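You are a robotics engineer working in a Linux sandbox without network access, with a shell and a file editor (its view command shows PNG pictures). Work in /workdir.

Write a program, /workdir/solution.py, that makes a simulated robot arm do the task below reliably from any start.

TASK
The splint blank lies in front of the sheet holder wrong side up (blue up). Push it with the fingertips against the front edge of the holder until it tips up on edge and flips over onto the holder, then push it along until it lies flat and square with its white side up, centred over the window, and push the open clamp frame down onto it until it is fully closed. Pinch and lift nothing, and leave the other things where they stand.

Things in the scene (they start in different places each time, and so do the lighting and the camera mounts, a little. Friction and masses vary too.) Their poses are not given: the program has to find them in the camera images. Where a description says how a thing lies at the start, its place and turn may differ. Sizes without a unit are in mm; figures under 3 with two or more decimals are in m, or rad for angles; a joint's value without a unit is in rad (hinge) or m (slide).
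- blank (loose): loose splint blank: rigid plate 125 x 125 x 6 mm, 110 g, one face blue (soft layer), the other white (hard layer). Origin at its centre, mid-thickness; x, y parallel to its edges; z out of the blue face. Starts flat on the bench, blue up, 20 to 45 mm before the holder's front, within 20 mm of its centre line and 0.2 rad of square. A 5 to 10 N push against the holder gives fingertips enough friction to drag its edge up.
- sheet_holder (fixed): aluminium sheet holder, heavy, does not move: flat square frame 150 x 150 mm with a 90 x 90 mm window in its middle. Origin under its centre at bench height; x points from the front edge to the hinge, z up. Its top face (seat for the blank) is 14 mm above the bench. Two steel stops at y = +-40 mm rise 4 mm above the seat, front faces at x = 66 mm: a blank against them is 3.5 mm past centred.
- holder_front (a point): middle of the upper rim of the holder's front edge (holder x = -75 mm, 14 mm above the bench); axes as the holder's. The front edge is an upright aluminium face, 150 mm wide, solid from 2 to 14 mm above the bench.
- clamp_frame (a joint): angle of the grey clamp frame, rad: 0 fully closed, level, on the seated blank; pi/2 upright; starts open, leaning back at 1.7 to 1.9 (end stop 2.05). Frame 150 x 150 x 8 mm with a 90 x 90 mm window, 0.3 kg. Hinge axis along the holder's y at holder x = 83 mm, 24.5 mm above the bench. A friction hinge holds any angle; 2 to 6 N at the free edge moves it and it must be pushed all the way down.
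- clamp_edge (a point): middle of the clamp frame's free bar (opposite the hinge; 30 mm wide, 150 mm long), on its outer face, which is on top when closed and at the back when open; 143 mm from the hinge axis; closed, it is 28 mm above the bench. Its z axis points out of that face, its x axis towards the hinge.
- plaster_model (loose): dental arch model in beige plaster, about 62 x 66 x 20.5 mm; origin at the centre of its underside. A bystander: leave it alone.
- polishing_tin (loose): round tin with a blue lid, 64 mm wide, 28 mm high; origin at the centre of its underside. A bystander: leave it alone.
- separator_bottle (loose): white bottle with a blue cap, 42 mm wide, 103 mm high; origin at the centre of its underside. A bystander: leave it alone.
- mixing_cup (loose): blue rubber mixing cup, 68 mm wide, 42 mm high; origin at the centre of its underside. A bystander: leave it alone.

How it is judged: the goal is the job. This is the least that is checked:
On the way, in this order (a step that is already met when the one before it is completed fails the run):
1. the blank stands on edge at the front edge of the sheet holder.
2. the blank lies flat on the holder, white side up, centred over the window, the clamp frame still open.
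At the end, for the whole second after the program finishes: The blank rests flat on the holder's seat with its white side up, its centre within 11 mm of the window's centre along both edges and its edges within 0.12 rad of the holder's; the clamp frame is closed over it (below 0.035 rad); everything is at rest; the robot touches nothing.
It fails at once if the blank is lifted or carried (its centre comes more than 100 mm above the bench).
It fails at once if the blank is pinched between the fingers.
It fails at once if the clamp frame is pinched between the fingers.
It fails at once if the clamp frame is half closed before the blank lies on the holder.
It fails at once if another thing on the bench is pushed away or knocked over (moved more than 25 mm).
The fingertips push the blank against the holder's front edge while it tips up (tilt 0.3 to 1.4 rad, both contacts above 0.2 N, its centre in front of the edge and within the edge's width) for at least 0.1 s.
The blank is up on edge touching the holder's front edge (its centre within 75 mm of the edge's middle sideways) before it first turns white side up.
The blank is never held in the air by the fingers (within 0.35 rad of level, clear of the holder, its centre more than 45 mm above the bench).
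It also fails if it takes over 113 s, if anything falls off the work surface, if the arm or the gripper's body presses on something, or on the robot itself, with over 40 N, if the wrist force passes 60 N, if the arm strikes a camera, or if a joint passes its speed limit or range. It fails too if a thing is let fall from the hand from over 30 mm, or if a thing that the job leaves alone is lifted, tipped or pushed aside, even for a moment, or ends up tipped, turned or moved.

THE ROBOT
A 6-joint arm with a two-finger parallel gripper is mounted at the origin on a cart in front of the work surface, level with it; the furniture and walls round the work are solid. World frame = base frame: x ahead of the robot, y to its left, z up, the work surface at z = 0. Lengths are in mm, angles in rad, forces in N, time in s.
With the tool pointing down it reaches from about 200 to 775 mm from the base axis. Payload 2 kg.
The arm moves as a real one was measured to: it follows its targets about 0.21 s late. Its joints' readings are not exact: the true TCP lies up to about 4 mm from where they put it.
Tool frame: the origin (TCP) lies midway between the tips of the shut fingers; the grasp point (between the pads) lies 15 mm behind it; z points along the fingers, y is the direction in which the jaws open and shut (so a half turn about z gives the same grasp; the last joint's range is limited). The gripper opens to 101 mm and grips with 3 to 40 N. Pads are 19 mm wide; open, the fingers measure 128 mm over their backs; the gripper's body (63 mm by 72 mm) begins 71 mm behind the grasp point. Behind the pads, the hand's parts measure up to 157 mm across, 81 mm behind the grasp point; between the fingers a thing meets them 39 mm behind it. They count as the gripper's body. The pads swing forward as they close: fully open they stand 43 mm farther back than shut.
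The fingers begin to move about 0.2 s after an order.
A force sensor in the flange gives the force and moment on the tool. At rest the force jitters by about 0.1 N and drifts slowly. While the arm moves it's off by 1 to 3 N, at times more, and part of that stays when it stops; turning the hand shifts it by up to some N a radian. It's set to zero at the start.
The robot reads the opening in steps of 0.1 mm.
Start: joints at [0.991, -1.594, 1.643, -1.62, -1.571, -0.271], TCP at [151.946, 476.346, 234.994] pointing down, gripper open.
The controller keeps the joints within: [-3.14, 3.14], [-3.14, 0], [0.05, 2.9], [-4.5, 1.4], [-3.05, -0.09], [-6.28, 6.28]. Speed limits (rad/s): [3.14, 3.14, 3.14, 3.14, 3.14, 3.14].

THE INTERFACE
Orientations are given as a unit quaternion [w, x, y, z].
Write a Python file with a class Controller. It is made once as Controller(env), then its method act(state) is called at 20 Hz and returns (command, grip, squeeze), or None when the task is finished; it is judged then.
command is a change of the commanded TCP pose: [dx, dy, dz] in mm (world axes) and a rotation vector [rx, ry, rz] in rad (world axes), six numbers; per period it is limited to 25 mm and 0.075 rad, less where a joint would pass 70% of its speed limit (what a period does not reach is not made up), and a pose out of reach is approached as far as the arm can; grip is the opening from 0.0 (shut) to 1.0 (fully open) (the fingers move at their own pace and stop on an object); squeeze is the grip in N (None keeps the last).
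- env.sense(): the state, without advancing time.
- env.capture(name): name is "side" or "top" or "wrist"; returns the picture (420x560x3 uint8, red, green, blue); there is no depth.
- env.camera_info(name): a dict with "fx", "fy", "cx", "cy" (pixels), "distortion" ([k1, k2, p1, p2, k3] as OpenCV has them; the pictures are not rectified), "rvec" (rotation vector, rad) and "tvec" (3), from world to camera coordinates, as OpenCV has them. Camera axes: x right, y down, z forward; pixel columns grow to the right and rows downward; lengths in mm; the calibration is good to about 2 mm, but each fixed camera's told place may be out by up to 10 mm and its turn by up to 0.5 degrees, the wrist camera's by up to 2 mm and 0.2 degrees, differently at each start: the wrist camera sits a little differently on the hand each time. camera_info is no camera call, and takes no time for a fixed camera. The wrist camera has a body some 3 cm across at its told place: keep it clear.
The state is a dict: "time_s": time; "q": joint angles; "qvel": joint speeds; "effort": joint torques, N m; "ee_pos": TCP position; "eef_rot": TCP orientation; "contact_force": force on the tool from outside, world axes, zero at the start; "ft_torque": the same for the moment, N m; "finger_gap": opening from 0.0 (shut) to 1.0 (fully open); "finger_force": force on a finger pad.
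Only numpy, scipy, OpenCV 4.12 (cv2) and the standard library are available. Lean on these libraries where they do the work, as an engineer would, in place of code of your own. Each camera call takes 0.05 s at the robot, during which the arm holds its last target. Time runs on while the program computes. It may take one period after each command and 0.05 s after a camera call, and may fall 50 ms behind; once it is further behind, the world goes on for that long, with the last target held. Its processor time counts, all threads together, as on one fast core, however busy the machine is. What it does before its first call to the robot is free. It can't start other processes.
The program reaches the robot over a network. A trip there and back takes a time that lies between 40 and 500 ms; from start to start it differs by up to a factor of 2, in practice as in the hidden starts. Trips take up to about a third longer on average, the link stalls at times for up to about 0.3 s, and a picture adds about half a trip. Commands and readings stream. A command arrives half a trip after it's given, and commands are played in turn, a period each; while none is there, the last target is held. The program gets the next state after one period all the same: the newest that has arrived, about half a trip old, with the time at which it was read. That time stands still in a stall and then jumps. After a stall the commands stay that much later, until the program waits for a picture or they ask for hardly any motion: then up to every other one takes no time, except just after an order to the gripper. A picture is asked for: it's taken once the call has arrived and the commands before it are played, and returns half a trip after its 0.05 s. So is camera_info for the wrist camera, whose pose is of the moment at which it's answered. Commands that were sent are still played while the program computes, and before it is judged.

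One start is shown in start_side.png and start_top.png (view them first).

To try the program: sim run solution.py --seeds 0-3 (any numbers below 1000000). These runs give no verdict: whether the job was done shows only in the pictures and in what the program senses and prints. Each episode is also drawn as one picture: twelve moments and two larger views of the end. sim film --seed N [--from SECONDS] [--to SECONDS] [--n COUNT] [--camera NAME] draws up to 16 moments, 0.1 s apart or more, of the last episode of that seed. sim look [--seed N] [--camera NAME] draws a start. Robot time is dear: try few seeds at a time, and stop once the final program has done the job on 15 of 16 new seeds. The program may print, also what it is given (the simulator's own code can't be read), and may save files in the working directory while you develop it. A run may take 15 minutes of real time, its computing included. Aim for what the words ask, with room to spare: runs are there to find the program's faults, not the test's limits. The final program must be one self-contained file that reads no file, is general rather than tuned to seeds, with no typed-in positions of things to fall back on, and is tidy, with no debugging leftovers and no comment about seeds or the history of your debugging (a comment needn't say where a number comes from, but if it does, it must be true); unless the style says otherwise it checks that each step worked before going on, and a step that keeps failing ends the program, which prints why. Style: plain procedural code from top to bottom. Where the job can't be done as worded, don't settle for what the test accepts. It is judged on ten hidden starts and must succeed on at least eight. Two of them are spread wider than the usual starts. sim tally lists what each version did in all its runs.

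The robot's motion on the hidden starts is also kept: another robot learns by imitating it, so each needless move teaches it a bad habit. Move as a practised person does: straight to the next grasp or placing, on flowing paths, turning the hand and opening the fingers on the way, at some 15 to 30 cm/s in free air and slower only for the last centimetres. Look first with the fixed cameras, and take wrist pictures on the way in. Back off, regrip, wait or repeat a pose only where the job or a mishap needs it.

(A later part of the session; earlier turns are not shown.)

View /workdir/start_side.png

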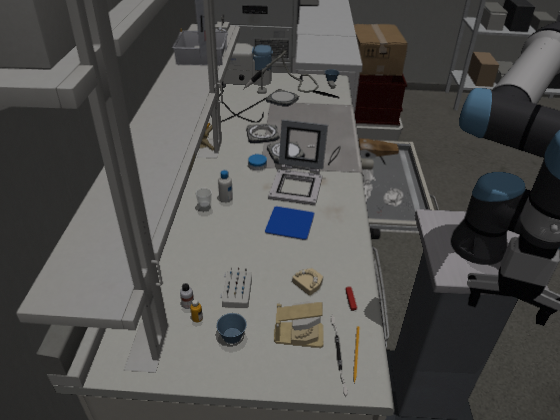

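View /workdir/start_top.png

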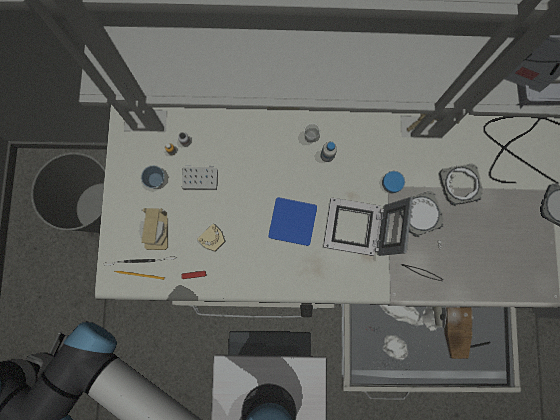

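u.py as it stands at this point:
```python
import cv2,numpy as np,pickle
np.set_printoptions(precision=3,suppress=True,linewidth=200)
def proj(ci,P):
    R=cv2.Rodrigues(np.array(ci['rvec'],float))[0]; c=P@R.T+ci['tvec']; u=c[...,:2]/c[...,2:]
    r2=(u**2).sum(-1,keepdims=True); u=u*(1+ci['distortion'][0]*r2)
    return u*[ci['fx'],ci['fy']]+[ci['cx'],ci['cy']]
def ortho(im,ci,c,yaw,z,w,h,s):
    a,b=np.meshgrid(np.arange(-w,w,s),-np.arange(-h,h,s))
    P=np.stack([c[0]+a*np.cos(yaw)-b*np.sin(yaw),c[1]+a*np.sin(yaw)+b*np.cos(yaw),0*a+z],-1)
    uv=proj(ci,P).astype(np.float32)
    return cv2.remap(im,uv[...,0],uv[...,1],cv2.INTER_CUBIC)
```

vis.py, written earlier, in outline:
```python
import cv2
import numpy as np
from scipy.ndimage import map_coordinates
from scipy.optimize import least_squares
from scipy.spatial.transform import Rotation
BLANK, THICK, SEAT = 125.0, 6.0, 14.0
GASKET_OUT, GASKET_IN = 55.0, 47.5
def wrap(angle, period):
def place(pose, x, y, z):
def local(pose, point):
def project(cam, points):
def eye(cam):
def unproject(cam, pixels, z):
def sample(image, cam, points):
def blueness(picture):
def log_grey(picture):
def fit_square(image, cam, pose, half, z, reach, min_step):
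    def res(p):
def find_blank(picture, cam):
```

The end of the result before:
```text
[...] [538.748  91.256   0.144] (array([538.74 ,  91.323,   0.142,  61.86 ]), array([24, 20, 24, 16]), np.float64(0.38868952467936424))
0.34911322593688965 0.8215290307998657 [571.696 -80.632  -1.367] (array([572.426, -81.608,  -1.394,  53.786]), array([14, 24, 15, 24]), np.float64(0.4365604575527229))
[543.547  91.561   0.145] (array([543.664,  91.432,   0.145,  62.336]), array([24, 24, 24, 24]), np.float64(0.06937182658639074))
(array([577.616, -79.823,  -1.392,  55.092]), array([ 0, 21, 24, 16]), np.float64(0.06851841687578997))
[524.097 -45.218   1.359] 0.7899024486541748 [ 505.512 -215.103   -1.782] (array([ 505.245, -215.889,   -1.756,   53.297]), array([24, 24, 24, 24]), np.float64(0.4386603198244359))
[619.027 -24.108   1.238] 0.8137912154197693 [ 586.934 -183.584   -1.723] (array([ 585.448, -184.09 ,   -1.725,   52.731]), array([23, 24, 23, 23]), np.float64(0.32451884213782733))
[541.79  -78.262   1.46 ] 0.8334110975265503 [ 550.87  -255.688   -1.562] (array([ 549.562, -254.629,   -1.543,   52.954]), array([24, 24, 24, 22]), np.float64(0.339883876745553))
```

```bash
cd /workdir; cat vis.py > probe2.py; cat >> probe2.py <<'E'
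import pickle
class Controller:
    def __init__(s, env):
        s.env=env; s.g=s.run(); next(s.g)
    def act(s, st):
        try: return s.g.send(st)
        except StopIteration:
            pickle.dump((s.shots,s.log),open('d/probe2.pkl','wb')); return None
    def run(s):
        env=s.env
        st=yield
        shots=s.shots=[]; log=s.log=[]
        def shot(n):
            im=env.capture(n); ci=env.camera_info(n); ss=env.sense()
            shots.append((n,im,ci,ss)); return im,ci
        im,ci=shot('top'); B=find_blank(im,ci); _,H=find_holder(im,ci,B); shot('side')
        B[2]=H[2]+wrap(B[2]-H[2],np.pi/2)
        P=np.array(st['ee_pos'],float); q=st['eef_rot']; Rc=Rotation.from_quat([*q[1:],q[0]])
        g=1.0; tag=''
        def ori(yaw): return Rotation.from_euler('z',yaw)*Rotation.from_euler('y',np.pi)
        def step(p,R=None):
            nonlocal P,Rc,st
            R=Rc if R is None else R
            st=yield (np.r_[p-P,(R*Rc.inv()).as_rotvec()],g,None)
            P=np.array(p);Rc=R;log.append((tag,P.copy(),st))
        def go(p,R,T,w=14):
            n=int(T*20); p0=P.copy(); R0=Rc; rv=(R*R0.inv()).as_rotvec()
            for i in range(1,n+1):
                a=i/n; a=a*a*(3-2*a)
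                yield from step(p0+(p-p0)*a,Rotation.from_rotvec(rv*a)*R0)
            for i in range(w): yield from step(P)
        def bias(): return np.mean([l[2]['contact_force'] for l in log[-5:]],0)
        yield from go(place(B,-75,0,170),ori(B[2]),2.5)
        im,ci=shot('wrist')
        B=fit_square(blueness(im),ci,find_blank(im,ci),62.5,6,6,0.05);print(B);B=B[0][:3]
        sc,H=find_holder(im,ci,B); H=fit_square(-log_grey(im),ci,H,55,14,5,0.15);print(sc,H);H=H[0][:3]
        B[2]=H[2]+wrap(B[2]-H[2],np.pi/2);print(local(H,B),B[2]-H[2])
        g=0.6
        yield from go(place(B,-62.5-9.5-10,0,-11+8),ori(H[2]),1.5)
        shot('wrist')
        tag='down';f0=bias()
        while (st['contact_force']-f0)[2]<8 and P[2]>-22: yield from step(P+[0,0,-0.1])
        for i in range(14): yield from step(P)
        tag='up'
        while (st['contact_force']-f0)[2]>1.5: yield from step(P+[0,0,0.1])
        yield from go(P+[0,0,0.5],Rc,0.2)
        ex=place((0,0,H[2]),1,0,0); tag='push'
        y=local(H,P)[1]
        yield from go(place(H,-75-125-9.5-5,y,P[2]),Rc,2)
        f0=bias();tag='press'
        while -(st['contact_force']-f0)@ex<8 and local(H,P)[0]<-195: yield from step(P+ex*0.1)
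        for i in range(14): yield from step(P)
        shot('wrist'); print(local(H,P),st['contact_force']-f0)
        tag='arc';P0=P.copy();dr=0
        for th in np.arange(0,np.radians(108),0.008):
            rad=-ex*np.cos(th)+np.array([0,0,np.sin(th)])
            f=(st['contact_force']-f0)@rad
            dr+=np.clip((f-10)*0.004,-0.05,0.1)
            t=1.5
            ss=-6*np.sin(min(th,np.pi/2))-125*np.cos(th)+t*np.sin(th)+125; z=125*np.sin(th)+t*np.cos(th)-t
            yield from step(P0+ex*ss+[0,0,z]+rad*dr)
            log[-1]+=(th,dr,f)
        tag='after'
        yield from go(P+ex*10+[0,0,10],Rc,0.6)
        shot('wrist');shot('side');shot('top')
        yield from go(place(H,-130,y,60),Rc,1)
        shot('wrist');shot('side');shot('top')
        shots.append((H,B))
E
sim run probe2.py --seeds 1
```

```text
seed 1: stopped at 6.69 s: the force at the wrist passed 60 N (6.69 s, 0.3 s of it while the program computed)
  peaks (forces smoothed over 0.04 s; joint_speed as a share of its limit): {'wrist_N': 67.15, 'joint_speed': 0.57}
  printed:
    (array([5.40459180e+02, 8.87332560e+01, 1.42892380e-01, 6.25334958e+01]), array([24, 24, 24, 24]), np.float64(0.3170916148453671))
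    0.212239608168602 (array([575.32303428, 230.69991125,   1.57329759,  54.32449634]), array([ 0,  1,  0, 23]), np.float64(0.032477611111151106))
    [-141.87900752   35.21884086] 0.14039111482867206
seed 1 drawn, picture: /workdir/pics/film_2_1.png
1 run
```

```bash
cd /workdir; sim film --seed 1 --from 3.5 --to 6.6 --n 6 --camera wrist
```

```text
picture: /workdir/pics/part_0_1.png
```

View /workdir/pics/part_0_1.png

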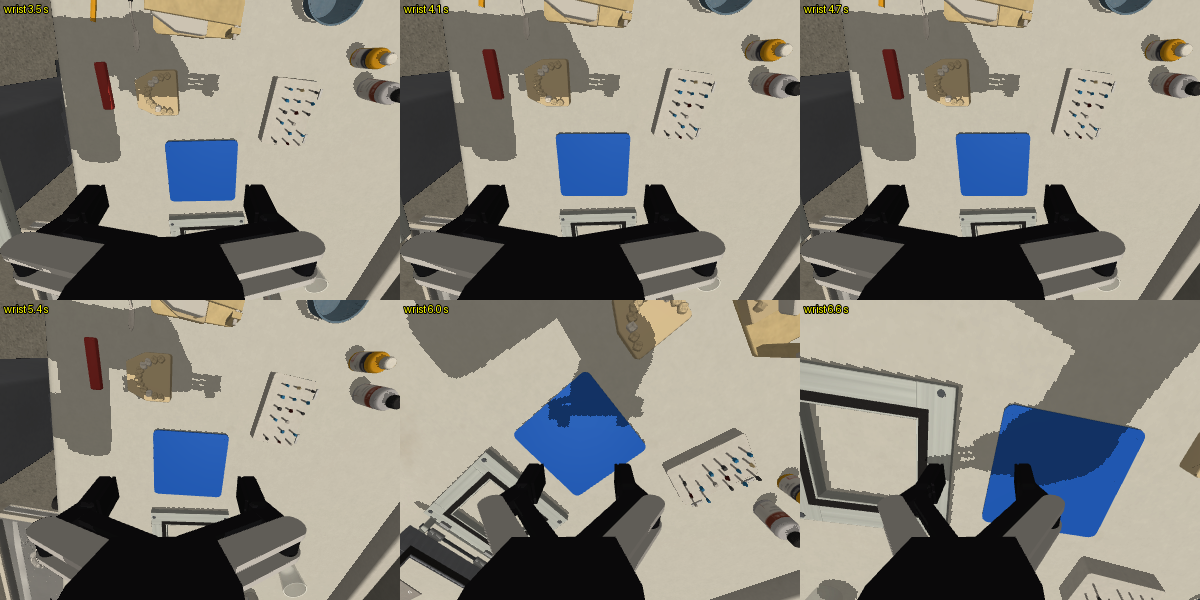

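```bash
cd /workdir; python3 - <<'E'
s=open('probe2.py').read()
s=s.replace("yield from go(place(B,-75,0,170),ori(B[2]),2.5)","yield from go(place(B,-85,0,170),ori(H[2])*Rotation.from_euler('y',-0.25),2.5)\n        B0=B.copy()")
s=s.replace("sc,H=find_holder(im,ci,B); H=fit_square(-log_grey(im),ci,H,55,14,5,0.15);print(sc,H);H=H[0][:3]","H[:2]+=B[:2]-B0[:2]; H=fit_square(-log_grey(im),ci,H,55,14,9,0.15)[0][:3];H=fit_square(-log_grey(im),ci,H,55,14,4,0.15);print(H)\n        if H[1].sum()<55: return\n        H=H[0][:3]")
s=s.replace("shots.append((n,im,ci,ss)); return im,ci","shots.append((n,im,ci,ss)); return im,ci")
s=s.replace("        try: return s.g.send(st)\n        except StopIteration:\n","        try:\n            if np.linalg.norm(st['contact_force'])>40: print('abort'); raise StopIteration\n            return s.g.send(st)\n        except StopIteration:\n")
open('probe2.py','w').write(s)
from scipy.spatial.transform import Rotation
import numpy as np
print((Rotation.from_euler('y',np.pi)*Rotation.from_euler('y',-0.25)).as_matrix())
E
sim run probe2.py --seeds 1
```

```text
[[-0.96891242  0.          0.24740396]
 [ 0.          1.          0.        ]
 [-0.24740396  0.         -0.96891242]]
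seed 1: ran (38.4 s, 0.21 s of it while the program computed)
  peaks (forces smoothed over 0.04 s; joint_speed as a share of its limit): {'wrist_N': 27.97, 'joint_speed': 0.24}
  printed:
    (array([5.40726580e+02, 8.83499328e+01, 1.43957039e-01, 6.26222351e+01]), array([24, 24, 24, 16]), np.float64(0.30559575473051837))
    (array([575.77591862, -86.83288478,  -1.39425351,  54.6196058 ]), array([24, 24, 24, 24]), np.float64(0.2295893234132862))
    [-178.61552392   -3.73769275] -0.03258578159248238
    [-212.3          -1.06613151] [-2.73386789 12.57437498  2.85957439]
seed 1 drawn, picture: /workdir/pics/film_3_1.png
1 run
```

```bash
cd /workdir; python3 -c "
from u import *; from vis import *
shots,log=pickle.load(open('d/probe2.pkl','rb'))
H,B=shots.pop()
w=[s[1][...,::-1] for s in shots[2:]]
cv2.imwrite('m.png',np.vstack([np.hstack(w[:3]),np.hstack(w[3:6]),np.hstack(w[6:9])]))
Rz=Rotation.from_euler('z',-H[2])
for i,l in enumerate(log):
    tag,P,st=l[:3]
    if tag and (i%3==0) : print(tag,round(st['time_s'],2),np.r_[local(H,P)[0],P[2]],np.r_[local(H,st['ee_pos']),st['ee_pos'][2]],Rz.apply(st['contact_force']).round(1),Rz.apply(st['ft_torque']).round(2),round(st['finger_gap'],3),round(st['finger_force'],1),np.array(l[3:]).round(2))
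"
```

View /workdir/m.png

```text
down 7.61 [-260.572   -3.1  ] [-260.564   -1.056   -2.98 ] [-1.9  2.1  0.4] [ 0.02  0.   -0.02] 0.6 0.0 []
down 7.75 [-260.572   -3.4  ] [-260.567   -1.072   -2.992] [-1.3  2.   0.4] [ 0.02  0.01 -0.03] 0.6 0.0 []
down 7.9 [-260.572   -3.7  ] [-260.576   -1.064   -3.014] [-1.6  2.1  0.3] [ 0.01  0.01 -0.02] 0.6 0.0 []
down 8.04 [-260.572   -4.   ] [-260.562   -1.079   -3.159] [-1.1  2.   0.6] [ 0.01  0.01 -0.03] 0.6 0.0 []
down 8.21 [-260.572   -4.3  ] [-260.564   -1.069   -3.433] [-1.8  2.   0.3] [ 0.01  0.01 -0.03] 0.6 0.0 []
down 8.36 [-260.572   -4.6  ] [-260.567   -1.063   -3.718] [-1.2  2.1  0.3] [ 0.01  0.01 -0.03] 0.6 0.0 []
down 8.51 [-260.572   -4.9  ] [-260.556   -1.07    -4.02 ] [-1.4  1.8  0.7] [ 0.01  0.01 -0.02] 0.6 0.0 []
down 8.64 [-260.572   -5.2  ] [-260.543   -1.07    -4.286] [-1.7  1.5  0.6] [ 0.02  0.01 -0.02] 0.6 0.0 []
down 8.78 [-260.572   -5.5  ] [-260.576   -1.064   -4.546] [-1.9  1.6  0.2] [ 0.    0.01 -0.01] 0.6 0.0 []
down 8.96 [-260.572   -5.8  ] [-260.557   -1.078   -4.915] [-2.   1.3  0.2] [ 0.01 -0.   -0.02] 0.6 0.0 []
down 9.11 [-260.572   -6.1  ] [-260.574   -1.082   -5.227] [-1.2  1.7  0.3] [ 0.02 -0.   -0.01] 0.6 0.0 []
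down 9.25 [-260.572   -6.4  ] [-260.579   -1.071   -5.499] [-1.8  2.1  0.4] [ 0.    0.01 -0.02] 0.6 0.0 []
down 9.4 [-260.572   -6.7  ] [-260.579   -1.074   -5.787] [-1.7  1.7  0.1] [ 0.01  0.02 -0.02] 0.6 0.0 []
down 9.53 [-260.572   -7.   ] [-260.57    -1.066   -6.062] [-1.6  1.5  0.3] [ 0.01  0.01 -0.03] 0.6 0.0 []
down 9.7 [-260.572   -7.3  ] [-260.575   -1.071   -6.392] [-1.8  1.9  0.6] [ 0.01  0.01 -0.03] 0.6 0.0 []
down 9.86 [-260.572   -7.6  ] [-260.579   -1.042   -6.684] [-1.8  1.5  0.5] [ 0.    0.01 -0.02] 0.6 0.0 []
down 9.99 [-260.572   -7.9  ] [-260.568   -1.037   -6.935] [-1.6  1.   0. ] [ 0.    0.   -0.02] 0.6 0.0 []
down 10.15 [-260.572   -8.2  ] [-260.561   -1.075   -7.274] [-1.6  1.8  0.5] [ 0.01  0.01 -0.02] 0.6 0.0 []
down 10.32 [-260.572   -8.5  ] [-260.572   -1.081   -7.618] [-1.3  1.9  0.4] [ 0.01  0.01 -0.02] 0.6 0.0 []
down 10.42 [-260.572   -8.8  ] [-260.571   -1.075   -7.793] [-1.8  2.1  0.2] [ 0.02 -0.   -0.02] 0.6 0.0 []
down 10.62 [-260.572   -9.1  ] [-260.564   -1.072   -8.191] [-1.9  2.5  0.3] [ 0.01  0.01 -0.04] 0.6 0.0 []
down 10.75 [-260.572   -9.4  ] [-260.584   -1.06    -8.459] [-1.7  2.3  0.3] [ 0.02 -0.   -0.02] 0.6 0.0 []
down 10.91 [-260.572   -9.7  ] [-260.564   -1.07    -8.776] [-1.6  2.5  0.2] [ 0.01  0.   -0.03] 0.6 0.0 []
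down 11.06 [-260.572  -10.   ] [-260.568   -1.074   -9.09 ] [-1.7  2.2  0.1] [ 0.02  0.01 -0.02] 0.6 0.0 []
down 11.21 [-260.572  -10.3  ] [-260.57    -1.039   -9.316] [-1.5  0.7  3.2] [-0.34  0.02 -0.02] 0.6 1.4 []
down 11.32 [-260.572  -10.6  ] [-260.579   -0.998   -9.375] [-1.6 -1.1  6.5] [-0.85  0.02 -0.03] 0.6 3.1 []
down 11.51 [-260.572  -10.7  ] [-260.556   -0.913   -9.474] [-1.4 -4.4 12.2] [-1.72  0.04 -0.02] 0.6 6.1 []
down 11.64 [-260.572  -10.7  ] [-260.56    -0.882   -9.537] [-1.5 -6.6 16.3] [-2.34  0.04 -0.03] 0.6 8.1 []
down 11.81 [-260.572  -10.7  ] [-260.545   -0.822   -9.6  ] [-1.6 -9.7 20.3] [-2.99  0.05 -0.03] 0.6 10.3 []
down 11.96 [-260.572  -10.7  ] [-260.565   -0.825   -9.632] [ -1.5 -10.3  21.8] [-3.18  0.04 -0.02] 0.6 10.9 []
down 12.09 [-260.572  -10.7  ] [-260.549   -0.813   -9.64 ] [ -1.3 -10.2  22.1] [-3.22  0.04 -0.03] 0.6 11.0 []
up 12.26 [-260.572  -10.4  ] [-260.549   -0.818   -9.65 ] [ -1.7 -10.4  22.2] [-3.24  0.04 -0.02] 0.6 11.0 []
up 12.37 [-260.572  -10.1  ] [-260.555   -0.8     -9.624] [ -1.5 -10.5  21.9] [-3.24  0.06 -0.02] 0.6 11.0 []
up 12.55 [-260.572   -9.8  ] [-260.538   -0.831   -9.623] [-1.4 -9.5 20.4] [-3.01  0.04 -0.03] 0.6 10.2 []
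up 12.71 [-260.572   -9.5  ] [-260.574   -0.881   -9.549] [-1.4 -7.1 16.8] [-2.41  0.02 -0.02] 0.6 8.1 []
up 12.85 [-260.572   -9.2  ] [-260.552   -0.916   -9.463] [-1.8 -4.6 12.4] [-1.8   0.01 -0.03] 0.6 6.0 []
up 13.01 [-260.572   -8.9  ] [-260.56    -0.984   -9.405] [-1.2 -2.4  7.3] [-1.08  0.01 -0.02] 0.6 3.5 []
up 13.16 [-260.572   -8.6  ] [-260.551   -1.015   -9.299] [-1.3  0.   2.8] [-0.41  0.01 -0.02] 0.6 1.3 []
up 13.31 [-260.572   -8.25 ] [-260.56    -1.036   -9.169] [-1.4  2.1  0.4] [ 0.01  0.01 -0.03] 0.6 0.0 []
up 13.45 [-260.572   -8.   ] [-260.572   -1.07    -8.936] [-1.1  2.1  0.4] [ 0.03  0.01 -0.03] 0.6 0.0 []
up 13.62 [-260.572   -8.   ] [-260.565   -1.075   -8.612] [-1.5  2.  -0. ] [ 0.    0.   -0.03] 0.6 0.0 []
up 13.76 [-260.572   -8.   ] [-260.568   -1.071   -8.263] [-1.9  1.9  0.3] [ 0.01 -0.   -0.03] 0.6 0.0 []
up 13.91 [-260.572   -8.   ] [-260.575   -1.072   -8.077] [-1.6  2.2 -0.2] [ 0.03 -0.01 -0.03] 0.6 0.0 []
up 14.04 [-260.572   -8.   ] [-260.556   -1.058   -8.03 ] [-1.8  2.2 -0. ] [ 0.01 -0.   -0.03] 0.6 0.0 []
push 14.19 [-260.238   -8.   ] [-260.556   -1.075   -8.014] [-1.9  1.9  0.1] [-0.   -0.   -0.03] 0.6 0.0 []
push 14.36 [-258.592   -8.   ] [-260.578   -1.067   -8.009] [-1.9  1.8 -0.1] [ 0.   -0.01 -0.02] 0.6 0.0 []
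push 14.5 [-255.781   -8.   ] [-260.535   -1.08    -8.002] [-2.3  2.  -0.5] [ 0.01  0.   -0.01] 0.6 0.0 []
push 14.65 [-252.036   -8.   ] [-260.014   -1.08    -8.004] [-1.6  2.   0.1] [ 0.01  0.01 -0.03] 0.6 0.0 []
push 14.82 [-247.591   -8.   ] [-258.231   -1.063   -7.985] [-1.5  1.8 -0.1] [ 0.01  0.01 -0.02] 0.6 0.0 []
push 14.93 [-242.68   -8.  ] [-256.344   -1.065   -7.993] [-1.9  1.4  0.3] [ 0.    0.01 -0.01] 0.6 0.0 []
push 15.07 [-237.536   -8.   ] [-253.157   -1.07    -7.997] [-2.1  1.7  0.3] [-0.04  0.11 -0.04] 0.6 0.2 []
push 15.26 [-232.392   -8.   ] [-247.753   -1.051   -7.995] [-2.6  2.2 -0.9] [-0.01  0.14 -0.03] 0.6 0.2 []
push 15.4 [-227.481   -8.   ] [-243.226   -1.073   -8.021] [-2.3  2.2 -0. ] [ 0.01  0.1  -0.02] 0.6 0.2 []
push 15.53 [-223.036   -8.   ] [-238.74    -1.065   -8.017] [-2.5  1.7 -0.4] [ 0.01  0.09 -0.02] 0.6 0.2 []
push 15.72 [-219.291   -8.   ] [-232.515   -1.065   -8.001] [-2.3  2.  -0.5] [-0.    0.09 -0.02] 0.6 0.2 []
push 15.85 [-216.48   -8.  ] [-228.193   -1.05    -7.993] [-2.3  1.6  0.2] [ 0.01  0.1  -0.01] 0.6 0.1 []
push 16.01 [-214.834   -8.   ] [-223.551   -1.074   -8.015] [-1.4  1.6  0.4] [-0.    0.1  -0.02] 0.6 0.1 []
push 16.13 [-214.5   -8. ] [-220.372   -1.072   -8.005] [-1.9  1.4 -0.5] [-0.    0.09 -0.03] 0.6 0.1 []
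push 16.31 [-214.5   -8. ] [-217.084   -1.105   -8.031] [-5.4  1.1  0.5] [-0.23  1.07  0.03] 0.6 1.8 []
push 16.45 [-214.5   -8. ] [-216.685   -1.199   -8.054] [-12.8   0.3   3. ] [-0.54  3.52  0.09] 0.6 5.6 []
push 16.6 [-214.5   -8. ] [-216.566   -1.241   -8.048] [-15.6  -0.2   3.4] [-0.59  4.35  0.07] 0.6 6.9 []
push 16.75 [-214.5   -8. ] [-216.552   -1.253   -8.055] [-16.4  -0.6   4.2] [-0.61  4.56  0.07] 0.6 7.2 []
press 16.91 [-214.3   -8. ] [-216.543   -1.251   -8.053] [-16.3  -0.5   3.5] [-0.61  4.63  0.07] 0.6 7.3 []
press 17.07 [-214.   -8.] [-216.547   -1.261   -8.068] [-16.3  -0.5   3.5] [-0.61  4.63  0.06] 0.6 7.3 []
press 17.21 [-213.7   -8. ] [-216.522   -1.269   -8.065] [-17.1  -0.5   4. ] [-0.61  4.73  0.07] 0.6 7.5 []
press 17.34 [-213.4   -8. ] [-216.483   -1.251   -8.066] [-17.7  -0.6   3.6] [-0.64  5.06  0.05] 0.6 8.0 []
press 17.51 [-213.1   -8. ] [-216.412   -1.255   -8.061] [-19.6  -0.4   4. ] [-0.67  5.62  0.05] 0.6 8.9 []
press 17.63 [-212.8   -8. ] [-216.365   -1.255   -8.053] [-21.1  -0.4   4.7] [-0.69  6.04  0.04] 0.6 9.6 []
press 17.77 [-212.5   -8. ] [-216.313   -1.291   -8.082] [-22.4  -0.8   5. ] [-0.71  6.53  0.03] 0.6 10.3 []
press 17.95 [-212.3   -8. ] [-216.215   -1.29    -8.064] [-24.9  -0.7   5.7] [-0.74  7.2   0.01] 0.6 11.4 []
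press 18.11 [-212.3   -8. ] [-216.164   -1.261   -8.061] [-26.7  -0.5   6. ] [-0.76  7.77 -0.01] 0.6 12.3 []
press 18.24 [-212.3   -8. ] [-216.094   -1.273   -8.06 ] [-28.   -0.7   6.5] [-0.77  8.25 -0.02] 0.6 13.0 []
press 18.38 [-212.3   -8. ] [-216.065   -1.273   -8.046] [-28.5  -0.7   6.9] [-0.79  8.5  -0.03] 0.6 13.4 []
press 18.54 [-212.3   -8. ] [-216.056   -1.284   -8.066] [-29.   -0.6   6.7] [-0.78  8.58 -0.03] 0.6 13.6 []
arc 19.39 [-212.354   -7.   ] [-216.063   -1.29    -8.065] [-28.9  -0.8   6.4] [-0.78  8.6  -0.03] 0.6 13.6 [ 0.01  0.02 12.68]
arc 19.54 [-212.435   -4.   ] [-216.056   -1.28    -8.051] [-28.5  -1.    6.7] [-0.78  8.61 -0.04] 0.6 13.6 [ 0.03  0.06 12.75]
arc 19.69 [-212.441   -1.001] [-216.064   -1.317   -7.964] [-28.1   0.1   3.3] [-0.36  8.5  -0.01] 0.6 13.4 [ 0.06  0.09 12.53]
arc 19.84 [-212.362    1.993] [-216.117   -1.428   -6.796] [-27.5   1.9  -0.6] [0.12 8.4  0.02] 0.6 13.2 [ 0.08  0.1  11.1 ]
arc 19.99 [-212.205    4.98 ] [-216.124   -1.441   -4.293] [-27.4   1.6  -0.4] [0.02 8.28 0.01] 0.6 13.0 [ 0.1   0.11 11.06]
arc 20.12 [-211.973    7.96 ] [-216.057   -1.408   -1.859] [-27.7   1.4   0.1] [-0.06  8.13  0.01] 0.6 12.8 [ 0.13  0.12 10.64]
arc 20.27 [-211.667   10.929] [-215.821   -1.38     1.311] [-26.7   1.4   0.7] [-0.15  7.88  0.01] 0.6 12.4 [ 0.15  0.13 10.3 ]
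arc 20.44 [-211.278   13.885] [-215.6     -1.384    4.586] [-25.8   1.6   0.9] [-0.26  7.67  0.  ] 0.6 12.1 [0.18 0.12 9.2 ]
arc 20.58 [-210.808   16.825] [-215.341   -1.369    7.366] [-24.7   0.5   2. ] [-0.34  7.56 -0.01] 0.6 11.9 [0.2  0.11 8.64]
arc 20.73 [-210.258   19.747] [-215.002   -1.361   10.164] [-24.5  -0.    2.6] [-0.4   7.46  0.01] 0.6 11.8 [0.22 0.08 8.08]
arc 20.89 [-209.635   22.651] [-214.511   -1.335   13.473] [-24.2  -0.1   2.3] [-0.49  7.32 -0.01] 0.6 11.6 [0.25 0.06 7.53]
arc 21.04 [-208.942   25.535] [-213.995   -1.315   16.469] [-24.3  -0.5   3.6] [-0.57  7.25  0.  ] 0.6 11.5 [0.27 0.03 7.92]
arc 21.19 [-208.175   28.397] [-213.434   -1.316   19.402] [-24.3   0.4   3.6] [-0.64  7.18 -0.03] 0.6 11.5 [ 0.3  -0.    7.24]
arc 21.34 [-207.344   31.236] [-212.718   -1.27    22.351] [-23.8  -0.4   4.1] [-0.62  6.97  0.  ] 0.6 11.2 [ 0.32 -0.03  7.9 ]
arc 21.49 [-206.438   34.049] [-211.982   -1.231   25.288] [-23.8  -0.5   4.7] [-0.67  6.93  0.01] 0.6 11.2 [ 0.34 -0.06  7.25]
arc 21.62 [-205.464   36.835] [-211.297   -1.222   27.857] [-22.8  -0.8   4.9] [-0.73  6.88  0.  ] 0.6 11.2 [ 0.37 -0.09  7.24]
arc 21.79 [-204.421   39.593] [-210.349   -1.191   31.051] [-23.7   0.2   5.7] [-0.79  6.83 -0.01] 0.6 11.2 [ 0.39 -0.13  7.16]
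arc 21.94 [-203.316   42.323] [-209.434   -1.179   33.892] [-22.6  -1.1   6.1] [-0.84  6.77 -0.  ] 0.6 11.2 [ 0.42 -0.15  7.1 ]
arc 22.09 [-202.139   45.019] [-208.408   -1.149   36.724] [-23.1  -0.5   7.1] [-0.89  6.73 -0.01] 0.6 11.2 [ 0.44 -0.19  7.36]
arc 22.25 [-200.902   47.685] [-207.271   -1.142   39.669] [-22.5  -0.4   7.7] [-0.94  6.66 -0.01] 0.6 11.1 [ 0.46 -0.22  7.52]
arc 22.39 [-199.599   50.316] [-206.213   -1.105   42.284] [-22.6  -0.7   8.2] [-0.95  6.58 -0.02] 0.6 11.1 [ 0.49 -0.25  7.71]
arc 22.53 [-198.233   52.912] [-205.079   -1.079   44.878] [-22.6  -1.2   8.6] [-0.98  6.51  0.  ] 0.6 11.1 [ 0.51 -0.28  7.49]
arc 22.65 [-196.812   55.475] [-204.071   -1.047   46.989] [-21.9  -1.5   8.9] [-1.01  6.44 -0.01] 0.6 11.1 [ 0.54 -0.3   8.53]
arc 22.82 [-195.32    57.995] [-202.607   -1.017   49.971] [-21.2  -1.    9.6] [-1.04  6.33 -0.01] 0.6 11.1 [ 0.56 -0.33  7.86]
arc 22.98 [-193.77    60.478] [-201.109   -0.992   52.763] [-21.3  -1.2   9.7] [-1.07  6.24  0.  ] 0.6 11.0 [ 0.58 -0.35  8.08]
arc 23.14 [-192.161   62.92 ] [-199.479   -0.942   55.666] [-21.1  -1.1  10.4] [-1.06  6.11 -0.  ] 0.6 11.0 [ 0.61 -0.38  8.29]
arc 23.28 [-190.49    65.318] [-198.031   -0.906   58.102] [-21.2  -1.4  11.2] [-1.09  6.    0.  ] 0.6 10.9 [ 0.63 -0.4   7.7 ]
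arc 23.45 [-188.763   67.674] [-196.246   -0.886   60.892] [-20.9  -1.   11.3] [-1.09  5.87  0.02] 0.6 10.9 [ 0.66 -0.42  8.06]
arc 23.59 [-186.979   69.985] [-194.664   -0.847   63.256] [-20.1  -1.2  11.7] [-1.1   5.75  0.03] 0.6 10.8 [ 0.68 -0.45  8.36]
arc 23.73 [-185.135   72.246] [-193.03    -0.819   65.557] [-19.6  -1.5  11.5] [-1.1   5.64  0.04] 0.6 10.8 [ 0.7  -0.47  7.65]
arc 23.89 [-183.234   74.459] [-191.157   -0.8     68.068] [-19.   -0.9  12.2] [-1.09  5.48  0.04] 0.6 10.7 [ 0.73 -0.5   7.53]
arc 24.04 [-181.283   76.626] [-189.287   -0.761   70.438] [-18.8  -1.   12.4] [-1.1   5.34  0.06] 0.6 10.6 [ 0.75 -0.52  8.61]
arc 24.19 [-179.277   78.742] [-187.38    -0.716   72.756] [-18.3  -1.1  13.6] [-1.08  5.19  0.06] 0.601 10.5 [ 0.78 -0.55  8.44]
arc 24.34 [-177.221   80.808] [-185.411   -0.701   74.995] [-17.3  -1.   13.4] [-1.08  5.06  0.07] 0.601 10.5 [ 0.8  -0.57  8.13]
arc 24.47 [-175.112   82.819] [-183.745   -0.681   76.826] [-17.1  -1.2  13.5] [-1.07  4.93  0.08] 0.601 10.4 [ 0.82 -0.59  8.24]
arc 24.64 [-172.953   84.776] [-181.289   -0.624   79.37 ] [-16.8  -0.5  13.4] [-1.03  4.72  0.08] 0.601 10.3 [ 0.85 -0.62  7.86]
arc 24.79 [-170.747   86.679] [-179.191   -0.611   81.463] [-16.4  -0.8  14. ] [-1.03  4.56  0.1 ] 0.601 10.2 [ 0.87 -0.64  8.19]
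arc 24.93 [-168.493   88.526] [-177.227   -0.564   83.305] [-16.   -0.8  13.8] [-1.    4.41  0.1 ] 0.601 10.1 [ 0.9  -0.66  7.99]
arc 25.09 [-166.193   90.314] [-174.765   -0.54    85.522] [-15.    0.1  14.9] [-0.98  4.23  0.1 ] 0.601 9.9 [ 0.92 -0.68  8.29]
arc 25.24 [-163.85    92.047] [-172.464   -0.526   87.432] [-14.8  -0.6  14.9] [-0.94  4.07  0.11] 0.601 9.8 [ 0.94 -0.71  8.15]
arc 25.39 [-161.463   93.721] [-170.133   -0.489   89.332] [-14.2  -1.4  14.8] [-0.92  3.89  0.11] 0.601 9.7 [ 0.97 -0.73  8.04]
arc 25.54 [-159.034   95.333] [-167.763   -0.473   91.141] [-13.3  -0.5  14.2] [-0.88  3.69  0.12] 0.601 9.6 [ 0.99 -0.75  7.76]
arc 25.68 [-156.562   96.881] [-165.452   -0.452   92.817] [-13.1   0.   14.9] [-0.84  3.52  0.12] 0.601 9.4 [ 1.02 -0.78  7.74]
arc 25.84 [-154.053   98.369] [-162.851   -0.429   94.608] [-12.7   0.2  14.8] [-0.81  3.33  0.13] 0.601 9.3 [ 1.04 -0.8   8.07]
arc 25.99 [-151.506   99.795] [-160.352   -0.422   96.228] [-11.5  -0.2  15.4] [-0.78  3.16  0.12] 0.601 9.1 [ 1.06 -0.82  8.2 ]
arc 26.15 [-148.923  101.156] [-157.638   -0.386   97.908] [-11.5  -0.6  14.7] [-0.73  2.97  0.16] 0.601 9.0 [ 1.09 -0.85  7.78]
arc 26.28 [-146.304  102.45 ] [-155.326   -0.391   99.24 ] [-10.5   0.1  15. ] [-0.7   2.8   0.14] 0.601 8.8 [ 1.11 -0.88  7.39]
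arc 26.44 [-143.653  103.68 ] [-152.574   -0.38   100.755] [-10.1  -0.1  14.9] [-0.68  2.6   0.16] 0.601 8.6 [ 1.14 -0.91  7.55]
arc 26.58 [-140.968  104.839] [-150.065   -0.369  102.076] [-9.8  0.3 14.8] [-0.64  2.45  0.16] 0.601 8.5 [ 1.16 -0.94  7.18]
arc 26.74 [-138.257  105.939] [-147.205   -0.353  103.44 ] [-8.5  0.1 14.8] [-0.59  2.25  0.17] 0.601 8.3 [ 1.18 -0.96  7.92]
arc 26.8 [-135.517  106.97 ] [-146.173   -0.351  103.932] [-8.4 -0.2 15.2] [-0.58  2.19  0.15] 0.601 8.2 [ 1.21 -0.99  8.  ]
arc 27.04 [-132.749  107.931] [-141.684   -0.337  105.836] [-8.   0.9 14.7] [-0.43  1.82  0.16] 0.601 7.7 [ 1.23 -1.02  7.02]
arc 27.18 [-129.955  108.819] [-139.507   -0.318  106.725] [-7.1  0.4 13.7] [-0.39  1.68  0.17] 0.601 7.5 [ 1.26 -1.05  6.6 ]
arc 27.33 [-127.137  109.635] [-137.187   -0.337  107.608] [-6.8  1.  13.5] [-0.35  1.54  0.17] 0.601 7.3 [ 1.28 -1.09  6.48]
arc 27.48 [-124.298  110.382] [-134.494   -0.35   108.533] [-6.1  0.8 13.2] [-0.35  1.39  0.18] 0.601 7.1 [ 1.3  -1.13  7.04]
arc 27.6 [-121.439  111.06 ] [-132.31    -0.337  109.243] [-6.1  1.2 13.3] [-0.32  1.3   0.17] 0.601 6.9 [ 1.33 -1.17  7.07]
arc 27.79 [-118.563  111.669] [-128.667   -0.341  110.34 ] [-5.9  1.  13.6] [-0.29  1.14  0.17] 0.601 6.8 [ 1.35 -1.2   7.49]
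arc 27.93 [-115.671  112.209] [-125.927   -0.353  111.055] [-5.7  1.1 12.6] [-0.28  1.01  0.17] 0.601 6.6 [ 1.38 -1.24  6.64]
arc 28.09 [-112.763  112.676] [-122.879   -0.353  111.795] [-4.9  1.5 12.9] [-0.27  0.9   0.2 ] 0.601 6.6 [ 1.4  -1.28  6.84]
arc 28.23 [-109.843  113.075] [-120.263   -0.369  112.374] [-4.2  1.7 12.2] [-0.26  0.77  0.18] 0.601 6.4 [ 1.42 -1.31  6.76]
arc 28.35 [-106.912  113.402] [-117.834   -0.358  112.873] [-3.9  1.6 12.4] [-0.23  0.68  0.18] 0.601 6.3 [ 1.45 -1.35  7.17]
arc 28.54 [-103.971  113.662] [-114.07    -0.368  113.519] [-3.   0.8 12. ] [-0.2   0.54  0.19] 0.601 6.1 [ 1.47 -1.38  7.46]
arc 28.68 [-101.022  113.849] [-111.256   -0.382  113.904] [-4.1  1.1 11.3] [-0.17  0.43  0.18] 0.601 6.0 [ 1.5  -1.42  6.93]
arc 28.84 [-98.067 113.963] [-108.14    -0.376  114.277] [-3.3  1.2 11.6] [-0.14  0.33  0.15] 0.601 5.8 [ 1.52 -1.45  7.31]
arc 28.99 [-95.108 114.01 ] [-105.148   -0.371  114.574] [-3.   1.7 11.6] [-0.05  0.24  0.16] 0.601 5.7 [ 1.54 -1.49  7.22]
arc 29.12 [-92.145 113.991] [-102.495   -0.367  114.771] [-3.2  2.  10.8] [-0.03  0.14  0.16] 0.601 5.6 [ 1.57 -1.51  7.74]
arc 29.29 [-89.183 113.894] [-99.17   -0.363 114.951] [-2.1  0.7 11.1] [-0.03  0.06  0.16] 0.601 5.5 [ 1.59 -1.55  7.2 ]
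arc 29.44 [-86.224 113.733] [-96.179  -0.378 115.008] [-2.2  1.3 10.7] [-0.04  0.02  0.15] 0.601 5.5 [ 1.62 -1.57  7.99]
arc 29.59 [-83.27  113.508] [-93.252  -0.382 115.041] [-2.   2.  11.4] [-0.07  0.09  0.16] 0.601 5.7 [ 1.64 -1.59  8.88]
arc 29.74 [-80.322 113.219] [-90.228  -0.344 115.034] [-2.1  0.9 11.6] [-0.08 -0.01  0.15] 0.601 5.9 [ 1.66 -1.61  8.92]
arc 29.88 [-77.382 112.868] [-87.368  -0.327 114.936] [-1.9  1.4 11.8] [-0.08 -0.12  0.14] 0.601 6.0 [ 1.69 -1.61  9.91]
arc 30.02 [-74.45  112.452] [-84.686  -0.319 114.788] [-1.2  1.3 11.8] [-0.04 -0.22  0.05] 0.601 6.0 [ 1.71 -1.61 10.09]
arc 30.2 [-71.527 111.973] [-81.022  -0.297 114.505] [-1.3  1.7 11.1] [ 0.02 -0.37  0.08] 0.601 5.9 [ 1.74 -1.6  10.91]
arc 30.33 [-68.617 111.419] [-78.374  -0.327 114.176] [-0.7  1.5 11.6] [ 0.05 -0.45  0.07] 0.601 5.7 [ 1.76 -1.6  11.05]
arc 30.49 [-65.721 110.799] [-75.236  -0.348 113.735] [-0.7  2.7 10. ] [ 0.13 -0.54  0.05] 0.601 5.4 [ 1.78 -1.59 10.55]
arc 30.63 [-62.843 110.101] [-72.472  -0.377 113.258] [ 0.4  2.3 10. ] [ 0.16 -0.61  0.04] 0.601 5.0 [ 1.81 -1.59 10.06]
arc 30.79 [-59.982 109.333] [-69.384  -0.408 112.637] [0.5 2.1 9.7] [ 0.2  -0.65  0.01] 0.601 4.5 [ 1.83 -1.59  9.41]
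arc 30.9 [-57.141 108.496] [-67.272  -0.449 112.171] [0.5 2.1 8.3] [ 0.21 -0.68 -0.01] 0.601 4.2 [ 1.86 -1.6   9.4 ]
arc 31.09 [-54.324 107.582] [-63.604  -0.532 111.223] [-0.1  2.5  7.1] [ 0.22 -0.69 -0.03] 0.601 3.5 [ 1.88 -1.61  8.39]
after 31.23 [-52.761 109.144] [-60.964  -0.606 110.393] [-0.2  1.9  5.2] [ 0.16 -0.56 -0.03] 0.6 2.5 []
after 31.39 [-49.324 112.582] [-58.4    -1.028 108.965] [-1.9  1.8  0.3] [ 0.    0.01 -0.02] 0.6 0.0 []
after 31.54 [-45.886 116.019] [-55.797  -1.07  108.12 ] [-1.6  2.  -0.2] [ 0.01 -0.02 -0.02] 0.6 0.0 []
after 31.69 [-44.324 117.582] [-53.636  -1.081 108.82 ] [-2.   1.3 -0.8] [ 0.    0.01 -0.02] 0.6 0.0 []
after 31.84 [-44.324 117.582] [-50.714  -1.066 111.338] [-1.6  1.7  0.5] [ 0.01 -0.   -0.02] 0.6 0.0 []
after 31.99 [-44.324 117.582] [-47.448  -1.05  114.459] [-1.7  1.6 -0. ] [ 0.   -0.   -0.03] 0.6 0.0 []
after 32.14 [-44.324 117.582] [-45.275  -1.037 116.632] [-1.6  1.9 -0.5] [ 0.01 -0.01 -0.01] 0.6 0.0 []
after 32.27 [-44.324 117.582] [-44.624  -1.059 117.286] [-1.3  1.8  0.3] [-0.01 -0.   -0.01] 0.6 0.0 []
after 33.84 [-44.945 117.164] [-44.322  -1.065 117.588] [-2.1  1.3  0.1] [ 0.    0.01 -0.02] 0.6 0.0 []
after 33.98 [-53.234 111.593] [-44.315  -1.066 117.595] [-2.   1.3  0.2] [ 0.01  0.01 -0.02] 0.6 0.0 []
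after 34.12 [-68.463 101.358] [-44.372  -1.057 117.564] [-1.5  1.4  0. ] [ 0.01 -0.   -0.01] 0.6 0.0 []
after 34.27 [-87.162  88.791] [-46.183  -1.017 116.334] [-1.1  1.2  0.9] [ 0.01 -0.05 -0.02] 0.6 0.0 []
after 34.43 [-105.861   76.224] [-54.641  -0.933 110.616] [-0.4  2.1  0.2] [ 0.01 -0.03 -0.02] 0.6 0.0 []
after 34.59 [-121.09    65.988] [-69.708  -0.828 100.475] [-0.8  1.6  0.2] [ 0.01 -0.02 -0.02] 0.6 0.0 []
after 34.73 [-129.379   60.417] [-86.381  -0.779  89.257] [-1.   1.6 -0.1] [ 0.01 -0.01 -0.02] 0.6 0.0 []
after 34.88 [-130.   60.] [-104.095   -0.79    77.361] [-0.7  1.4 -0.7] [ 0.01  0.02 -0.02] 0.6 0.0 []
after 35.02 [-130.   60.] [-117.224   -0.9     68.544] [-0.8  1.4  0. ] [ 0.02  0.06 -0.03] 0.6 0.0 []
after 35.18 [-130.   60.] [-126.58    -1.025   62.294] [-1.2  1.4  0. ] [ 0.01  0.05 -0.01] 0.6 0.0 []
after 35.32 [-130.   60.] [-128.984   -1.095   60.663] [-1.2  2.1 -0.1] [ 0.01  0.01 -0.02] 0.6 0.0 []
after 35.48 [-130.   60.] [-129.772   -1.071   60.142] [-1.3  1.5  0.2] [ 0.01  0.   -0.01] 0.6 0.0 []
```

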